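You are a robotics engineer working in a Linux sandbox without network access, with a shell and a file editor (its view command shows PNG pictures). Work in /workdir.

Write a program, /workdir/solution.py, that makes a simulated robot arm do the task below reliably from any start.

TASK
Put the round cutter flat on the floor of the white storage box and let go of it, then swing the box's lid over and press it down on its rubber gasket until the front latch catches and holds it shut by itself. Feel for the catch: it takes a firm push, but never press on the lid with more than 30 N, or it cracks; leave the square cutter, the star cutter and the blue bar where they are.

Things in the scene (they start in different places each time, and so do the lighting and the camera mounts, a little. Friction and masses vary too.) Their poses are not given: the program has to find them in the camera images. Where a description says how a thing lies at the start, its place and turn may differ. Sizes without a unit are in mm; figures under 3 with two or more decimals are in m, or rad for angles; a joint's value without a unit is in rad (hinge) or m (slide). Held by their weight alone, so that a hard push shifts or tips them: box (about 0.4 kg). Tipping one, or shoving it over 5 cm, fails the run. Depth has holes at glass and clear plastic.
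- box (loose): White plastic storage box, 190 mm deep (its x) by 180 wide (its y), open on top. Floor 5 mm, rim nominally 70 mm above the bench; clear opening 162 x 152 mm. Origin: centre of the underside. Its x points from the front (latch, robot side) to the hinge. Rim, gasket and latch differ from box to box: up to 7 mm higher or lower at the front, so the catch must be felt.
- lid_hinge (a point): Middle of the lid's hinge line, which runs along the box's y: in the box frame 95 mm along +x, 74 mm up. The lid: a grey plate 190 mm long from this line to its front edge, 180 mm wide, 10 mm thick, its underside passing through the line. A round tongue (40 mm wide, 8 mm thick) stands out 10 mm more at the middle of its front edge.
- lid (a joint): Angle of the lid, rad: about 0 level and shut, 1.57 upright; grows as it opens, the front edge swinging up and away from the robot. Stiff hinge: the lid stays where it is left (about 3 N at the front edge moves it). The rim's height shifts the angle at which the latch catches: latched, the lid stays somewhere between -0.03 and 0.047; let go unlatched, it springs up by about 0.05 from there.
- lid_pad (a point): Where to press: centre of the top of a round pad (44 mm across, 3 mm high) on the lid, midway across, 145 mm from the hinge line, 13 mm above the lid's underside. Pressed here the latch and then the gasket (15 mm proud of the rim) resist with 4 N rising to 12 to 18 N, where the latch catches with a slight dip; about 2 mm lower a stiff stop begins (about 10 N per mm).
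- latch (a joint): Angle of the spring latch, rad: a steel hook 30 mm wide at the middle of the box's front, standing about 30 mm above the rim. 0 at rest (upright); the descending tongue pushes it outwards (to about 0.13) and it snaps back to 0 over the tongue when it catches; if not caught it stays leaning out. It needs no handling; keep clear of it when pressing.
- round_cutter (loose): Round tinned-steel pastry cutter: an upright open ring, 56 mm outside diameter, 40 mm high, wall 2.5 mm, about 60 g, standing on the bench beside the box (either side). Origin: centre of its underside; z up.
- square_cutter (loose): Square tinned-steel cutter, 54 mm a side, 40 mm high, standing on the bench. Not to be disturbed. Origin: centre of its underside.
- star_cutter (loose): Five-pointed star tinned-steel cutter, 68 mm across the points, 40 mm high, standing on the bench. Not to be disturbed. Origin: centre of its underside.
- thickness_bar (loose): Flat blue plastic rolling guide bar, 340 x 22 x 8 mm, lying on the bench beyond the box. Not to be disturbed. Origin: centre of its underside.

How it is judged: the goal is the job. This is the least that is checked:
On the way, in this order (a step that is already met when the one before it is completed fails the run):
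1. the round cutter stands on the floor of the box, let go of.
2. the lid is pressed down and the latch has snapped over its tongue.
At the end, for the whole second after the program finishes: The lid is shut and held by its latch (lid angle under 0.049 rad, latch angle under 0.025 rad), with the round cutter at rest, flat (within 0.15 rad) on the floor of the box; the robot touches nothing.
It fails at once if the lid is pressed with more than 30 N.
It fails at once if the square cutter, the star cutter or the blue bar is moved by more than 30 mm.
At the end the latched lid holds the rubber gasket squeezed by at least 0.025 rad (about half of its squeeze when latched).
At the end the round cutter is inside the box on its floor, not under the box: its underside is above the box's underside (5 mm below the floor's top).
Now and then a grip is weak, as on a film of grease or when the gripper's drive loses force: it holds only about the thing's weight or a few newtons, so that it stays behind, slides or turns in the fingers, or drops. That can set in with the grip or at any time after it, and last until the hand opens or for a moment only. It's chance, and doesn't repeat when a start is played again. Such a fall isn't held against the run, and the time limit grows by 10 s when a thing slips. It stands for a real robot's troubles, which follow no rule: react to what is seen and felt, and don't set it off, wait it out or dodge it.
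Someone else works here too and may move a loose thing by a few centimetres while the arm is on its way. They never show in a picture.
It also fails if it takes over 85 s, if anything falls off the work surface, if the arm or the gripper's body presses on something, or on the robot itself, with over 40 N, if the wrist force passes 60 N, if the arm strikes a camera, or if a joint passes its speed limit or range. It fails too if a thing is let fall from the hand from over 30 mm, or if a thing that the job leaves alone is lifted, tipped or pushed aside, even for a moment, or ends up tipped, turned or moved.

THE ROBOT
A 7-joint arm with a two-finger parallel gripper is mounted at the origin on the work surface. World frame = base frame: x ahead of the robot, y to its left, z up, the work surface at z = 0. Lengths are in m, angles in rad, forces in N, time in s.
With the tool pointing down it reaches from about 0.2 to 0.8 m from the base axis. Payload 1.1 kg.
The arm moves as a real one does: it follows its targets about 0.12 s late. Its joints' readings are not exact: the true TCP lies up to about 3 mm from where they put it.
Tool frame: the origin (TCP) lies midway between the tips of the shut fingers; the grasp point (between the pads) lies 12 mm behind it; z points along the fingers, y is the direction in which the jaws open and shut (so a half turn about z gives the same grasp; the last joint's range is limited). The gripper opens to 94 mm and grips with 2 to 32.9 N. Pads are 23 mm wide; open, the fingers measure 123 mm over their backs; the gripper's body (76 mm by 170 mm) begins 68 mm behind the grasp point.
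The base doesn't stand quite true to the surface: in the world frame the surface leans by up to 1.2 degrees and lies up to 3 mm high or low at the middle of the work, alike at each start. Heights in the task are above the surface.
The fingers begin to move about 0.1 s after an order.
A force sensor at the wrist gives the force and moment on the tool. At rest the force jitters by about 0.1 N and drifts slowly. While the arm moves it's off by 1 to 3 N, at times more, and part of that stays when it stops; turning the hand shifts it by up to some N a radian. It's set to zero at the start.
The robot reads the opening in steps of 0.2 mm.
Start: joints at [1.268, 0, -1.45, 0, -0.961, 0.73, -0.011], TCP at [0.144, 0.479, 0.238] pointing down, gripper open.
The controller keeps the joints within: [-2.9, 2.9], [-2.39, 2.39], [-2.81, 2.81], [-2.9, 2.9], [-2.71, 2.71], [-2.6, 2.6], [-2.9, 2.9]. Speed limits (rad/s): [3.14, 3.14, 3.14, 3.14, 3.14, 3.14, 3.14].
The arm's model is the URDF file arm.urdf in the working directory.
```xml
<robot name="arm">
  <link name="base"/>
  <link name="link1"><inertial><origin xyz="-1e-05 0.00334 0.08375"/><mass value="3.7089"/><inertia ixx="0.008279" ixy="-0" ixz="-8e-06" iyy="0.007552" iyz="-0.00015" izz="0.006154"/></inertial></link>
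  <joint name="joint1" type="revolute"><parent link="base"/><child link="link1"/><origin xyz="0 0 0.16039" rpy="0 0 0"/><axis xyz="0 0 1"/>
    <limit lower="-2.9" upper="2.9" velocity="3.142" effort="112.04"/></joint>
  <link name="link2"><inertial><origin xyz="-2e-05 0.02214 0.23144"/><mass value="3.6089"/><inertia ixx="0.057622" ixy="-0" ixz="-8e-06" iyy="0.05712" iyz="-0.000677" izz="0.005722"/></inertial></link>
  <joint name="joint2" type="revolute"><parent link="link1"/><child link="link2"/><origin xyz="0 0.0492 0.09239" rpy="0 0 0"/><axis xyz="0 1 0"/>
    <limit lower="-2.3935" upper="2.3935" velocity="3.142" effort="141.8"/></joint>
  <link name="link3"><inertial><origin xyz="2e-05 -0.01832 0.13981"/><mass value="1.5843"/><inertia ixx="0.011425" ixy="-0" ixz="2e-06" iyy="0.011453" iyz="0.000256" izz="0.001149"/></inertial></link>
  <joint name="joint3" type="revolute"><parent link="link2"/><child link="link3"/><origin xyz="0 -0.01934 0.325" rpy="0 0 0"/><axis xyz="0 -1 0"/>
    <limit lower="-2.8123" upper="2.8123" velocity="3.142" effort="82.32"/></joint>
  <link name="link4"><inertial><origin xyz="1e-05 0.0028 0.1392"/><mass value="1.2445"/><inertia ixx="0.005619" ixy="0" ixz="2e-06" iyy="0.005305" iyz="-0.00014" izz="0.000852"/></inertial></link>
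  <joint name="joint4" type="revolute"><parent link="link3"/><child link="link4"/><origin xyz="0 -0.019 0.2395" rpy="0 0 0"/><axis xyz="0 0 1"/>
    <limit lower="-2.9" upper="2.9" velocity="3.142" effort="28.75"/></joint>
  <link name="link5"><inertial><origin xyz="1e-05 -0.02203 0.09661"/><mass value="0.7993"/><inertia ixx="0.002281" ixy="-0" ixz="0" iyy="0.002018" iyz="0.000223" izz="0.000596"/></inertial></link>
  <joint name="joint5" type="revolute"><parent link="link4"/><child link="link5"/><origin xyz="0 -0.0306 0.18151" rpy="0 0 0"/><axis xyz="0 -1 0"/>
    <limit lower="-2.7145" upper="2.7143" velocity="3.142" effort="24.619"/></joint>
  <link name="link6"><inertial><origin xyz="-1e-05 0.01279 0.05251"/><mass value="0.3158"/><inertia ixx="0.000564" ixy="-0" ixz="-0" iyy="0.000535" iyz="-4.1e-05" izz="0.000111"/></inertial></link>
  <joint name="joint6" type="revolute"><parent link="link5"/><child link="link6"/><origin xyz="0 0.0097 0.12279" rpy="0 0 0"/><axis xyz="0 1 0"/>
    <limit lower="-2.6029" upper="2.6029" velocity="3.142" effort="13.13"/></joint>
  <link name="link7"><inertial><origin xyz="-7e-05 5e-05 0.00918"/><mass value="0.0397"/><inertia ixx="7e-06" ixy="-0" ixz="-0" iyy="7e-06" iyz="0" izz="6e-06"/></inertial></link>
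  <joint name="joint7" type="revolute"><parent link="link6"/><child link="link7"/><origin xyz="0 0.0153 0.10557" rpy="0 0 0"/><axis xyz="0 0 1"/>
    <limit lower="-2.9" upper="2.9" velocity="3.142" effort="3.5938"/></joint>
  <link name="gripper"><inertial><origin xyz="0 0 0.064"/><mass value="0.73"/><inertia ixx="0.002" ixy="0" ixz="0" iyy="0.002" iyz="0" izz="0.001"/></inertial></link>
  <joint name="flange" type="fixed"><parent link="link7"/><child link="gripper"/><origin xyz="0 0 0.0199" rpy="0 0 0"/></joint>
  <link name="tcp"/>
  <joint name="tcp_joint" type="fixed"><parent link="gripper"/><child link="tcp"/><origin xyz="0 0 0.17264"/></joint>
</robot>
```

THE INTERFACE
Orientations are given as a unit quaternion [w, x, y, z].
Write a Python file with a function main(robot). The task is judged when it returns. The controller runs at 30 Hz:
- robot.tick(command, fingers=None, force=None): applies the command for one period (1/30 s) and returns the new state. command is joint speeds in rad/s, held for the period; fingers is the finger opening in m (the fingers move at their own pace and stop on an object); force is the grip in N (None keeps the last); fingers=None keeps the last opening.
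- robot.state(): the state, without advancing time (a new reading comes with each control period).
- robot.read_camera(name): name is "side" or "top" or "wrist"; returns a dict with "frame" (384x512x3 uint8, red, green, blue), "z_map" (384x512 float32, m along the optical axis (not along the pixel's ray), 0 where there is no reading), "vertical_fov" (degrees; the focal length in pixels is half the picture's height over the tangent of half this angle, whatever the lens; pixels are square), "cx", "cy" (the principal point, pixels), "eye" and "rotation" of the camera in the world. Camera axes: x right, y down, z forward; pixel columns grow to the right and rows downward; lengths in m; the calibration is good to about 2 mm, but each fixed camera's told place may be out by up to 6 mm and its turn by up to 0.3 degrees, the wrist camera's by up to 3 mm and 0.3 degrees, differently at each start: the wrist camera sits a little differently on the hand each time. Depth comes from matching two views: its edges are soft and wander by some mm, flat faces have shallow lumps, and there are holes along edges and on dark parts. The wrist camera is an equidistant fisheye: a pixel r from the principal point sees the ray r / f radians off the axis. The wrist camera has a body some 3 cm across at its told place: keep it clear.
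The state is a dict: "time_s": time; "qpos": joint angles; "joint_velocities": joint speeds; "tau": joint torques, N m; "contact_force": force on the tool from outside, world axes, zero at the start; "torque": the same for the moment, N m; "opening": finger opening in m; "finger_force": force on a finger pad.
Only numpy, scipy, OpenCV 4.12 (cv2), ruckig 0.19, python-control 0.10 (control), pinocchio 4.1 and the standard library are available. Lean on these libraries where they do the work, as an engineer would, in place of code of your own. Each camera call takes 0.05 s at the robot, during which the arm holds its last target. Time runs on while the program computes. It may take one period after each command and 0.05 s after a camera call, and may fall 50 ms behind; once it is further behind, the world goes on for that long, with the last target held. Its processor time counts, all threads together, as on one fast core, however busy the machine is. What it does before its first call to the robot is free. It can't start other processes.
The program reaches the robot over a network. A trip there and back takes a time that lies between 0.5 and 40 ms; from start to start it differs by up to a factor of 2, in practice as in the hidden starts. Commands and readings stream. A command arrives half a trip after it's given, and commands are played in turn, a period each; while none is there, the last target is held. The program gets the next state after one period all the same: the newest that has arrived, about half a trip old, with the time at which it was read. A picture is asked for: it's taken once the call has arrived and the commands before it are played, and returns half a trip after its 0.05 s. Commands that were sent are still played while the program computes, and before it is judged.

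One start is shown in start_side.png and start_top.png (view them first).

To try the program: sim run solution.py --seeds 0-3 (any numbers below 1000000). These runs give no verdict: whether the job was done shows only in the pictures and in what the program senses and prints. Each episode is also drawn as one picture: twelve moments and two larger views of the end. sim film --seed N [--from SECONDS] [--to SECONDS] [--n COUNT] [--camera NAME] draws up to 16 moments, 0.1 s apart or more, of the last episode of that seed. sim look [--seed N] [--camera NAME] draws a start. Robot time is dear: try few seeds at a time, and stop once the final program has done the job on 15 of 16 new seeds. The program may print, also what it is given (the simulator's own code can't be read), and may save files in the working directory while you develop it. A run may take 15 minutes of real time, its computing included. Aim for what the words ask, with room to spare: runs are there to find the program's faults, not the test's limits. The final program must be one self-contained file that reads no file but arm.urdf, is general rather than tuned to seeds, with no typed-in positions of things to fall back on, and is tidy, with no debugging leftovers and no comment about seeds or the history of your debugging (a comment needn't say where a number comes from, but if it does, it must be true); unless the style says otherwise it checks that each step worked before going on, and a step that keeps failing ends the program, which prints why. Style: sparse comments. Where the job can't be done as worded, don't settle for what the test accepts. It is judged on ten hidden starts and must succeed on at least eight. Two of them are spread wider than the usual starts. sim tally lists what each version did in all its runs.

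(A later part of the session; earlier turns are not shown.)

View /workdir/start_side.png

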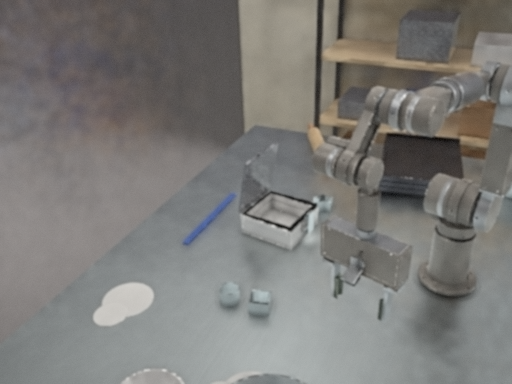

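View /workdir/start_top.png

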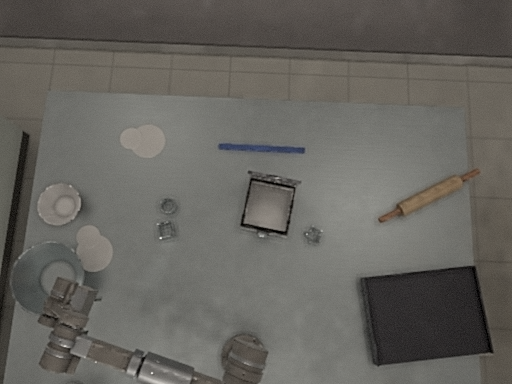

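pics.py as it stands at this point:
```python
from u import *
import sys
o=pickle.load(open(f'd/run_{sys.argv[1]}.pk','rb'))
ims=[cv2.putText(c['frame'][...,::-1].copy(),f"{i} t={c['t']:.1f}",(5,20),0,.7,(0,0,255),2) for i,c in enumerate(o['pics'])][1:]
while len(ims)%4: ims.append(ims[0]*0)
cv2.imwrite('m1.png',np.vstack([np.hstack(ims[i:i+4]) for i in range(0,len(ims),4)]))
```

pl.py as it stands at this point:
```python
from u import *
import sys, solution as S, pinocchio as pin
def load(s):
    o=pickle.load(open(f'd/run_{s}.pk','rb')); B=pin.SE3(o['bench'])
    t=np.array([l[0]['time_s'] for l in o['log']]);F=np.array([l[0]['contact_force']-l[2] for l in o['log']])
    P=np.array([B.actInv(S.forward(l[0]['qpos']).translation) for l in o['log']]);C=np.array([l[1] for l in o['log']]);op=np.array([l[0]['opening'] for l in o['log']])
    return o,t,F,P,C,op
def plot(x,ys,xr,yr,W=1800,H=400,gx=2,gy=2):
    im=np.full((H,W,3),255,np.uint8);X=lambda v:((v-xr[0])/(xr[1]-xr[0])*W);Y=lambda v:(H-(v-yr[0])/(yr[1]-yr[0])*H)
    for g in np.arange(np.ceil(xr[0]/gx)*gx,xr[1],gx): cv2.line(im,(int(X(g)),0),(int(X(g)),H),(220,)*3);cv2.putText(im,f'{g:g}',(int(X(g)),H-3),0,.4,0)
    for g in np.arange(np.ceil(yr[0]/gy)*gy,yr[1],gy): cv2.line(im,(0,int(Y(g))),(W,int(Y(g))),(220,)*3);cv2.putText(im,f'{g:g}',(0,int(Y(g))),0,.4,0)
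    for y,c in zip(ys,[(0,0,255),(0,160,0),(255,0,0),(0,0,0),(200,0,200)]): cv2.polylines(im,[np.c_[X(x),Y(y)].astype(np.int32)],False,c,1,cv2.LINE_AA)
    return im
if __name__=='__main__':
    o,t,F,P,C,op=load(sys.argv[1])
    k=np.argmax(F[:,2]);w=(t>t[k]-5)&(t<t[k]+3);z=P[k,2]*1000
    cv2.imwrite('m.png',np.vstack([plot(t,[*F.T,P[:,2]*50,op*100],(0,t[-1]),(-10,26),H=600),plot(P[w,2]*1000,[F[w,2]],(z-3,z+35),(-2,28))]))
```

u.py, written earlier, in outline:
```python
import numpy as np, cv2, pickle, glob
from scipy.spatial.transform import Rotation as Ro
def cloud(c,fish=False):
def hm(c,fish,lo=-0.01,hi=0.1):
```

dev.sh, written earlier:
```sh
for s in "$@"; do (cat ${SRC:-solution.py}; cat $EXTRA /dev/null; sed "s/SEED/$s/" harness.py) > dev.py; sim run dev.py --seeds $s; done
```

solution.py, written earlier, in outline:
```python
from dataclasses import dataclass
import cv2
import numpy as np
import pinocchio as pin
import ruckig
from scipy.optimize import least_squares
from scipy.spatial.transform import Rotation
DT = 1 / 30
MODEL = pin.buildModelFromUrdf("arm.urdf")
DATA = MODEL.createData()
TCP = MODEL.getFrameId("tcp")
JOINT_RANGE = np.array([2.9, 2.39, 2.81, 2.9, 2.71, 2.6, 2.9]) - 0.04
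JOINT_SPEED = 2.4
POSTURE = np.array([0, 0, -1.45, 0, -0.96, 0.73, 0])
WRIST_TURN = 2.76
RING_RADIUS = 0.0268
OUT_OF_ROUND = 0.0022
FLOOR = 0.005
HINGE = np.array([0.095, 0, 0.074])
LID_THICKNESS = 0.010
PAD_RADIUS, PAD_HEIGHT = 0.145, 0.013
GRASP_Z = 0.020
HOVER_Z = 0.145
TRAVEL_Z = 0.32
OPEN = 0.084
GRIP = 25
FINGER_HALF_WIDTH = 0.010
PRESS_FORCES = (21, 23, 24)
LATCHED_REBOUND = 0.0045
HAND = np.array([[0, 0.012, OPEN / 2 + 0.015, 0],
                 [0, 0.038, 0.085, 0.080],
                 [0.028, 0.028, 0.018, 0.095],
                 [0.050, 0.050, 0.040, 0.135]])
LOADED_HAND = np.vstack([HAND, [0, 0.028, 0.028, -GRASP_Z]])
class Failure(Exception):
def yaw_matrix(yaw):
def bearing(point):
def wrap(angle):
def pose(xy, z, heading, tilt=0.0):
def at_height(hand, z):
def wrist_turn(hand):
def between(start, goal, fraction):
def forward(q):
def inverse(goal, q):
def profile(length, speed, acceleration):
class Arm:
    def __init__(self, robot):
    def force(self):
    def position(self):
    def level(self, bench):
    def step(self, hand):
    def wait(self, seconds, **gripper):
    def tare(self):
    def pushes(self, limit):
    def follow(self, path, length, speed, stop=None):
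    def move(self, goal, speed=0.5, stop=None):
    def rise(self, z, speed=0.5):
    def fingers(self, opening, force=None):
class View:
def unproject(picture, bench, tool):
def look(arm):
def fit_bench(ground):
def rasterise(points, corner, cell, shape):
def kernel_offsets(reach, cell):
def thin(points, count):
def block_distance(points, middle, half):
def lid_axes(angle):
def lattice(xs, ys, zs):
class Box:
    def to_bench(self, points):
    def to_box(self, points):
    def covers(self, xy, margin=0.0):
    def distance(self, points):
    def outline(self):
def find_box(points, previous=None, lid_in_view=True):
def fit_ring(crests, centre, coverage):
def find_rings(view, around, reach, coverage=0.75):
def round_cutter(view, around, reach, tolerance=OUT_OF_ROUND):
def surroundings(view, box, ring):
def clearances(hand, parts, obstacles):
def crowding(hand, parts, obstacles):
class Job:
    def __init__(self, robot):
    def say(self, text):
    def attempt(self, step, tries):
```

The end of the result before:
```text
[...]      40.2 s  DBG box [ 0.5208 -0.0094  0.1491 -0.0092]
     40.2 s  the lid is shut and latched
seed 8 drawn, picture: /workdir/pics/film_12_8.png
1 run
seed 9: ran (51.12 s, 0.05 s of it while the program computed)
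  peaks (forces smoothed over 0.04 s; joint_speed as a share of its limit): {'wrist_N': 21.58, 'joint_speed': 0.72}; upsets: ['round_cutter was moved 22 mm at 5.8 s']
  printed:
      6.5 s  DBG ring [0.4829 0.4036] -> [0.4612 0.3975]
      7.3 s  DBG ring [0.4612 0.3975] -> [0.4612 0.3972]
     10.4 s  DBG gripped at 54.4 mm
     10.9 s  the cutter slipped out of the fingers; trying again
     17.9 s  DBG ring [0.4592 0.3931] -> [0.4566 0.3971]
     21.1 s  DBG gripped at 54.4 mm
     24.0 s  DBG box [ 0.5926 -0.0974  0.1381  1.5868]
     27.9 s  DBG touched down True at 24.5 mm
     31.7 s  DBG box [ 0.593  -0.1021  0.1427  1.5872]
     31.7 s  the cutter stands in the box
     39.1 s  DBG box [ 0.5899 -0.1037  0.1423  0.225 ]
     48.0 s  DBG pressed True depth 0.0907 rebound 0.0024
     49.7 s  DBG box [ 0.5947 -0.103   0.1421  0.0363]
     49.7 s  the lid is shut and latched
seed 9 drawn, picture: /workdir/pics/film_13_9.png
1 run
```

```bash
cd /workdir; python pics.py 9; python - <<'E'
from pl import *
o,t,F,P,C,op=load(9)
for i in np.where((t>9.3)&(t<11.4))[0]: print(round(t[i],2),F[i].round(1),P[i].round(4),round(op[i],4),round(o['log'][i][0]['finger_force'],1))
E
sim film --seed 9 --from 9.4 --to 11.6 --n 12 --camera wrist
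```

View /workdir/m1.png

```text
9.32 [-0.   0.  -0.3] [0.4626 0.3988 0.061 ] 0.0839 0.0
9.36 [ 0.1  0.2 -0.2] [0.4626 0.3987 0.0593] 0.0839 0.0
9.39 [ 0.2 -0.2 -0.1] [0.4626 0.3983 0.0572] 0.0839 0.0
9.43 [-0.3 -0.8 -0.1] [0.4625 0.398  0.055 ] 0.0839 0.0
9.46 [-0.2 -0.6 -0.2] [0.4623 0.3978 0.0526] 0.0839 0.0
9.49 [-0.2 -0.3 -0.3] [0.4621 0.3976 0.0503] 0.0839 0.0
9.52 [-0.2 -0.7 -0.2] [0.462  0.3975 0.048 ] 0.0839 0.0
9.56 [ 0.1 -0.7 -0.1] [0.4619 0.3975 0.0458] 0.0839 0.0
9.59 [-0.5 -0.4  0. ] [0.4618 0.3974 0.0437] 0.0839 0.0
9.62 [-0.4 -0.1  0.1] [0.4618 0.3975 0.0417] 0.0839 0.0
9.66 [ 0.  -0.4  0.1] [0.4618 0.3975 0.0397] 0.0839 0.0
9.69 [ 0.1 -0.6 -0.1] [0.4618 0.3975 0.0377] 0.0839 0.0
9.72 [-0.2 -0.2  0.2] [0.4618 0.3975 0.0357] 0.0839 0.0
9.76 [-0.1 -0.3  0.5] [0.4618 0.3975 0.0337] 0.0839 0.0
9.79 [-0.1 -0.5  0.4] [0.4619 0.3975 0.0317] 0.0839 0.0
9.82 [ 0.1 -0.3  0.4] [0.4618 0.3976 0.0297] 0.0839 0.0
9.86 [ 0.4 -0.9  0.7] [0.4619 0.3976 0.0277] 0.0839 0.0
9.89 [ 0.4 -0.5  0.1] [0.4618 0.3976 0.0258] 0.0839 0.0
9.93 [ 0.1 -0.1  0. ] [0.4617 0.3975 0.024 ] 0.0839 0.0
9.96 [ 0.3 -0.3 -0.4] [0.4616 0.3974 0.0225] 0.0839 0.0
9.99 [ 0.2 -0.3 -0.4] [0.4615 0.3973 0.0215] 0.0839 0.0
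10.02 [ 0.1 -0.2 -0.8] [0.4614 0.3972 0.0208] 0.0839 0.0
10.06 [-0.2 -0.2 -0.3] [0.4615 0.3973 0.0206] 0.0839 0.0
10.09 [-0.1 -0.3 -0.3] [0.4616 0.3974 0.0206] 0.0831 0.0
10.12 [-0.  -0.2 -0.2] [0.4617 0.3975 0.0206] 0.0795 0.0
10.16 [-0.1 -0.2 -0. ] [0.4617 0.3975 0.0206] 0.0743 0.0
10.19 [-0.  -0.2 -0. ] [0.4617 0.3975 0.0206] 0.0684 0.0
10.22 [-0.1 -0.3 -0.1] [0.4617 0.3975 0.0206] 0.062 0.0
10.26 [0.1 0.4 0. ] [0.4618 0.3975 0.0206] 0.0554 0.0
10.29 [-0.2  0.1  1.3] [0.4618 0.3975 0.0206] 0.0544 25.0
10.32 [ 0.  -0.2  0.4] [0.4618 0.3975 0.0206] 0.0544 25.0
10.36 [ 0.1 -0.2  0.3] [0.4618 0.3975 0.0206] 0.0544 25.0
10.39 [-0.  -0.1  0.5] [0.4618 0.3975 0.0206] 0.0544 25.0
10.42 [-0.1 -0.2  0.4] [0.4618 0.3975 0.0206] 0.0544 25.0
10.46 [ 0.1 -0.2  0.4] [0.4618 0.3975 0.0206] 0.0544 25.0
10.49 [-0.1 -0.   0.4] [0.4618 0.3975 0.0206] 0.0546 7.9
10.52 [-0.2 -0.2  0. ] [0.4618 0.3975 0.0206] 0.0546 3.7
10.56 [-0.  0.  0.] [0.4618 0.3975 0.0206] 0.0546 3.0
10.59 [-0.4 -0.2  0.2] [0.4618 0.3975 0.0206] 0.0546 2.9
10.62 [-0.2 -0.2  0. ] [0.4618 0.3975 0.0206] 0.0546 2.9
10.66 [ 0.2  0.  -0.3] [0.4618 0.3975 0.0206] 0.0546 2.9
10.69 [-0.1 -0.6 -1.5] [0.4612 0.397  0.0207] 0.0546 2.9
10.72 [ 0.8 -0.4 -1.5] [0.4601 0.3961 0.0218] 0.0546 2.9
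10.76 [-0.4 -0.8 -1.5] [0.4587 0.3948 0.0244] 0.0546 2.9
10.79 [-0.9 -1.  -2. ] [0.4578 0.394  0.029 ] 0.0546 2.9
10.82 [-0.2 -0.1 -1.6] [0.4577 0.3938 0.0356] 0.0546 2.9
10.86 [ 0.4 -1.   0.4] [0.4584 0.3942 0.0438] 0.0475 0.0
10.89 [ 0.8 -0.8 -0.2] [0.4593 0.3949 0.0531] 0.0386 0.0
10.92 [ 0.9 -0.7 -0.1] [0.4604 0.3957 0.0629] 0.0342 0.0
10.96 [ 0.5 -0.4  1.5] [0.4614 0.3964 0.0726] 0.0322 0.0
10.99 [0.4 0.1 1.4] [0.4627 0.3974 0.0811] 0.031 0.0
11.02 [0.  0.2 1.3] [0.4639 0.3983 0.0873] 0.0315 0.0
11.06 [-0.   0.3  1.1] [0.4645 0.3988 0.091 ] 0.0352 0.0
11.09 [0.  0.2 1.2] [0.4643 0.3986 0.0928] 0.0403 0.0
11.12 [-0.1 -0.4  0.4] [0.4637 0.398  0.0934] 0.0465 0.0
11.16 [-0.5 -0.4 -0.3] [0.4628 0.3973 0.0938] 0.0529 0.0
11.19 [ 0.  -0.4 -0.6] [0.4619 0.3965 0.0947] 0.0595 0.0
11.22 [ 0.2 -0.5 -1.5] [0.4613 0.396  0.0967] 0.0662 0.0
11.26 [ 0.7 -0.5 -1.1] [0.461  0.3956 0.1   ] 0.0728 0.0
11.29 [-0.1 -0.4 -0.6] [0.461  0.3956 0.1044] 0.0785 0.0
11.32 [ 0.3 -0.8 -0.7] [0.4612 0.3957 0.1098] 0.0812 0.0
11.36 [-0.2 -1.3 -0.4] [0.4616 0.396  0.1158] 0.0827 0.0
11.39 [ 0.7 -1.2 -0.1] [0.4621 0.3963 0.122 ] 0.0834 0.0
picture: /workdir/pics/part_0_9.png
```

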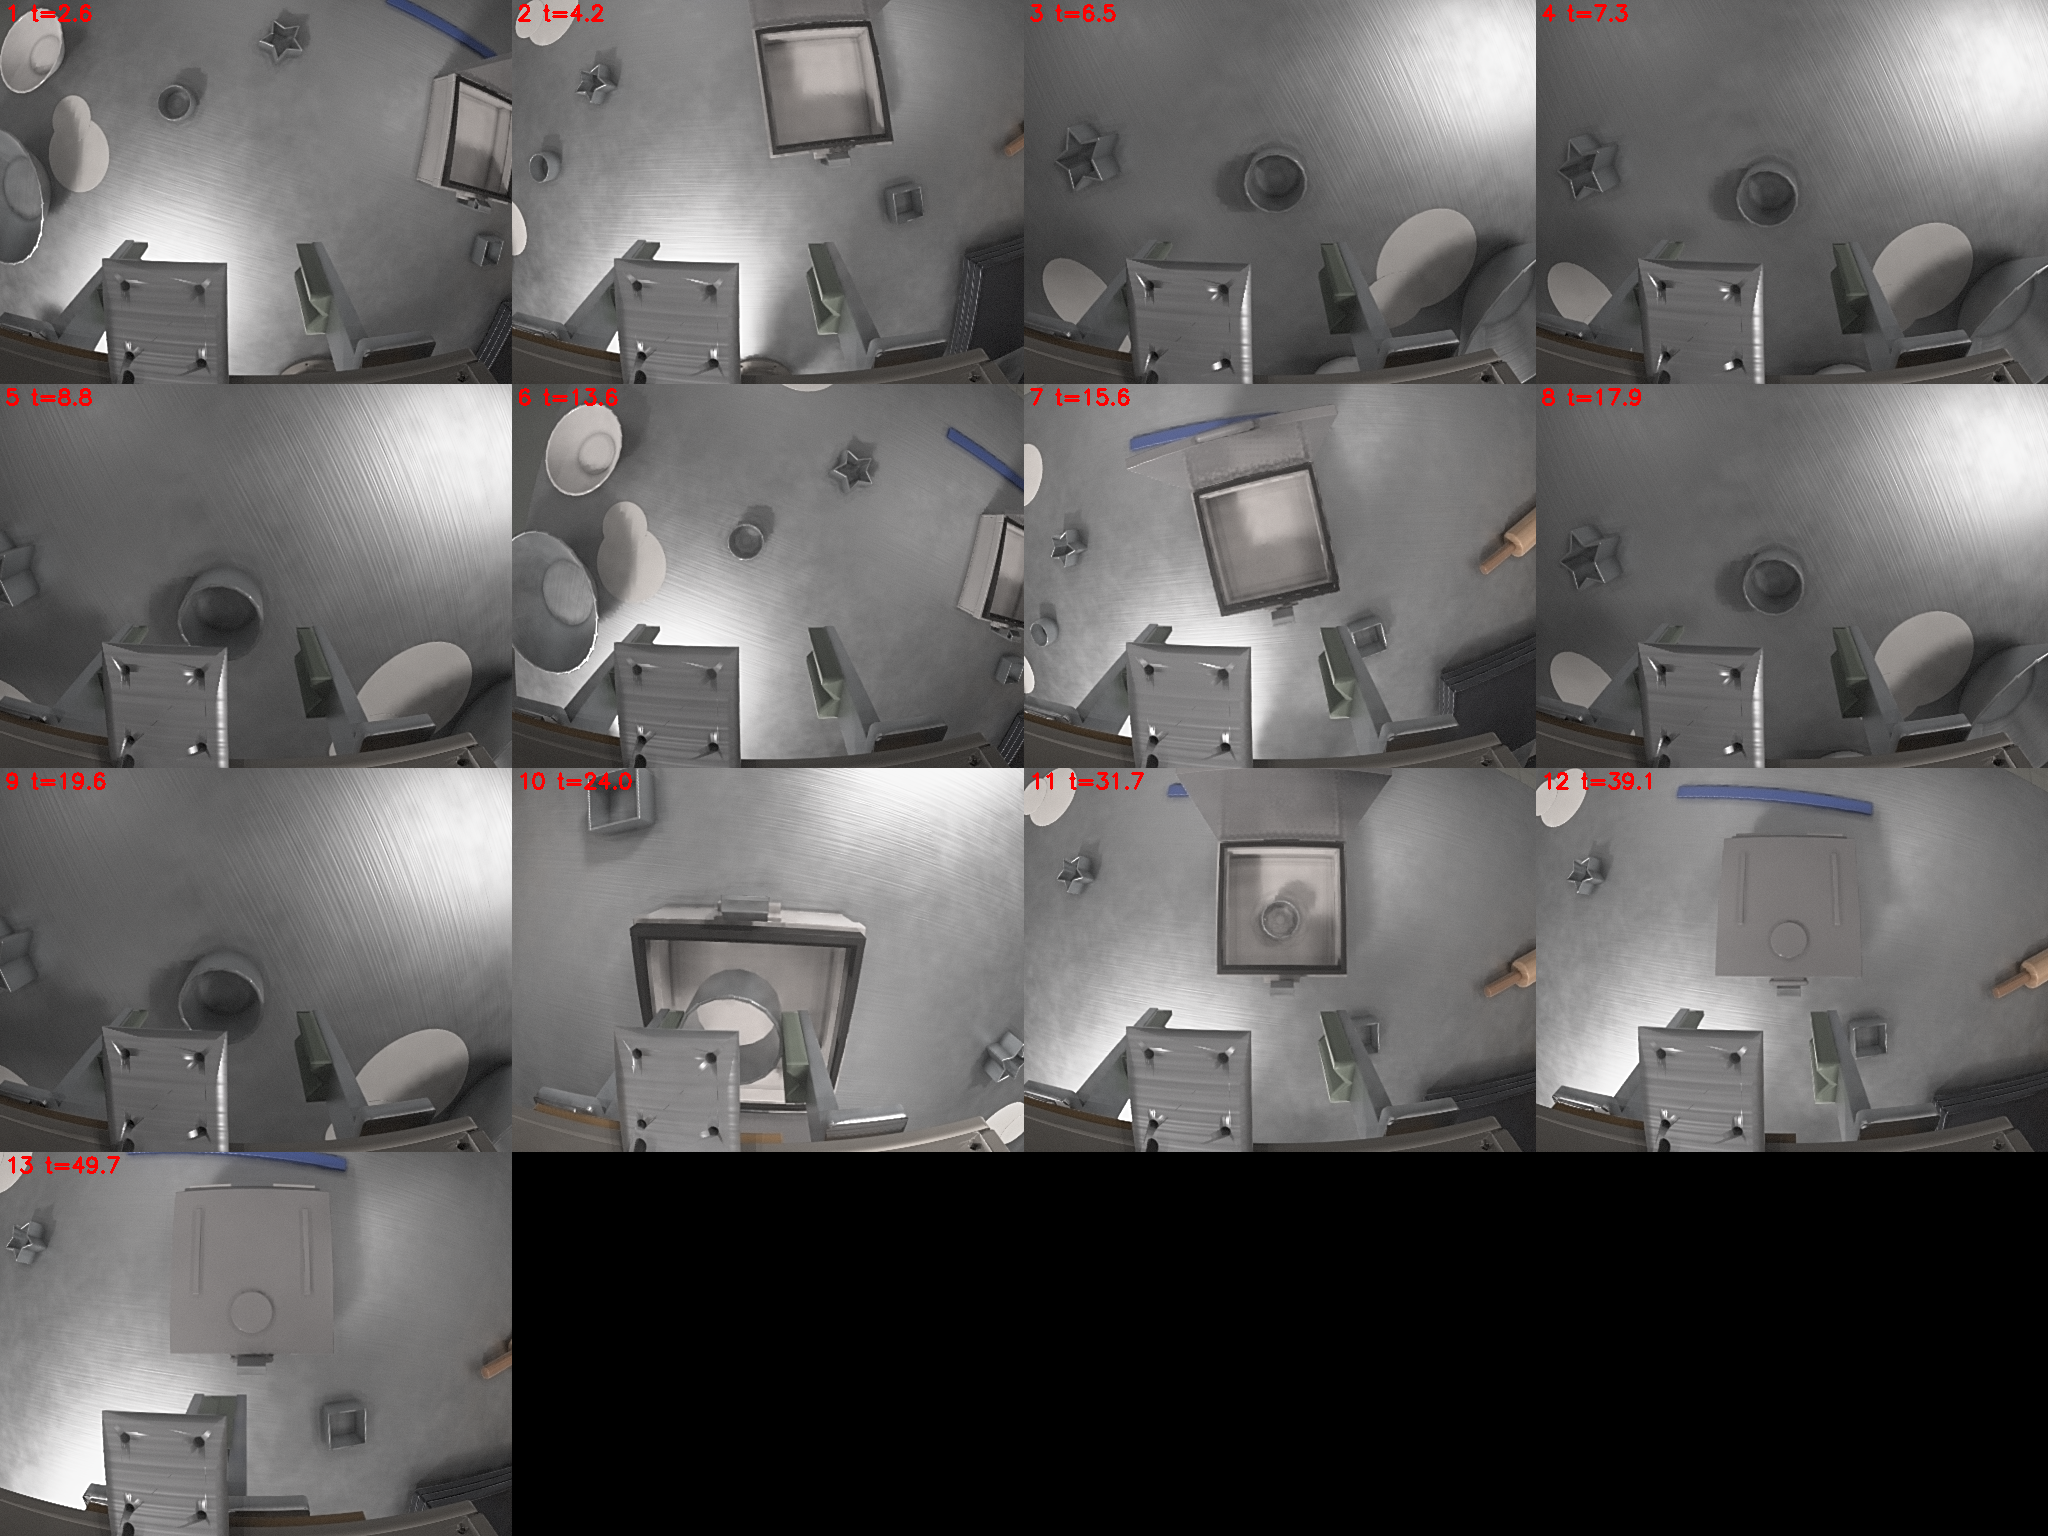

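```bash
cd /workdir; cat > drop.py <<'E'

_step=Arm.step
_J=[]; _done=[]
_ji=Job.__init__
def _i(s,r): _J.append(s); _ji(s,r)
Job.__init__=_i
def _s(s,h):
    _step(s,h); j=_J[0]
    if not _done and j.box and j.holding() and h[2]>0.13 and abs(j.box.to_box(h[:3])[1])<DROPY:
        _done.append(1); s.wait(DT,fingers=0.075); s.wait(0.3); s.wait(DT,fingers=0.03); s.wait(0.4)
Arm.step=_s
DROPY=0.085
E
EXTRA=drop.py bash dev.sh 7; python pics.py 7
python - <<'E'
from u import *
from solution import *
import solution as S
o=pickle.load(open('d/run_1.pk','rb'));c=o['pics'][4];v=unproject(c,pin.SE3(c['bench']),forward(c['q']));b=Box(*c['box'])
ls=S.least_squares
def f(fun,x0,**k):
    r=ls(fun,x0,**k);print(x0,r.x,r.nfev,r.cost,np.mean(abs(r.fun)<.005),len(r.fun)); r2=ls(fun,c['box'][:3],**k);print(r2.x,r2.cost);return r
S.least_squares=f
find_box(v.points,b,False);B=b.to_box(v.points)
cv2.imwrite('m.png',scat(B[:,0],B[:,1],B[:,2],(-.16,.16),(-.15,.15),(0.04,.11),2000))
E
```

View /workdir/m1.png

View /workdir/m.png

```text
seed 7: ran (33.47 s, 0.05 s of it while the program computed)
  peaks (forces smoothed over 0.04 s; joint_speed as a share of its limit): {'wrist_N': 21.4, 'joint_speed': 0.71}
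  printed:
      6.2 s  DBG ring [0.6387 0.2991] -> [0.6397 0.2992]
      9.3 s  DBG gripped at 56.3 mm
     11.8 s  the cutter slipped out of the fingers; trying again
     14.1 s  DBG box [ 0.5552 -0.0282 -0.1344  1.5327]
     14.1 s  the cutter stands in the box
     21.3 s  DBG box [ 0.5544 -0.0238 -0.1271  0.2072]
     30.3 s  DBG pressed True depth 0.0848 rebound 0.0016
     32.1 s  DBG box [ 0.5586 -0.0261 -0.1251 -0.0189]
     32.1 s  the lid is shut and latched
seed 7 drawn, picture: /workdir/pics/film_14_7.png
1 run
[np.float64(0.5372364186730405), np.float64(0.15075521161379274), np.float64(0.22915711918900877)] [0.52908381 0.15226928 0.30874365] 11 0.002348505503472239 0.8028045574057844 1141
[0.5335838  0.15263668 0.22918185] 0.0016873133695046744
```

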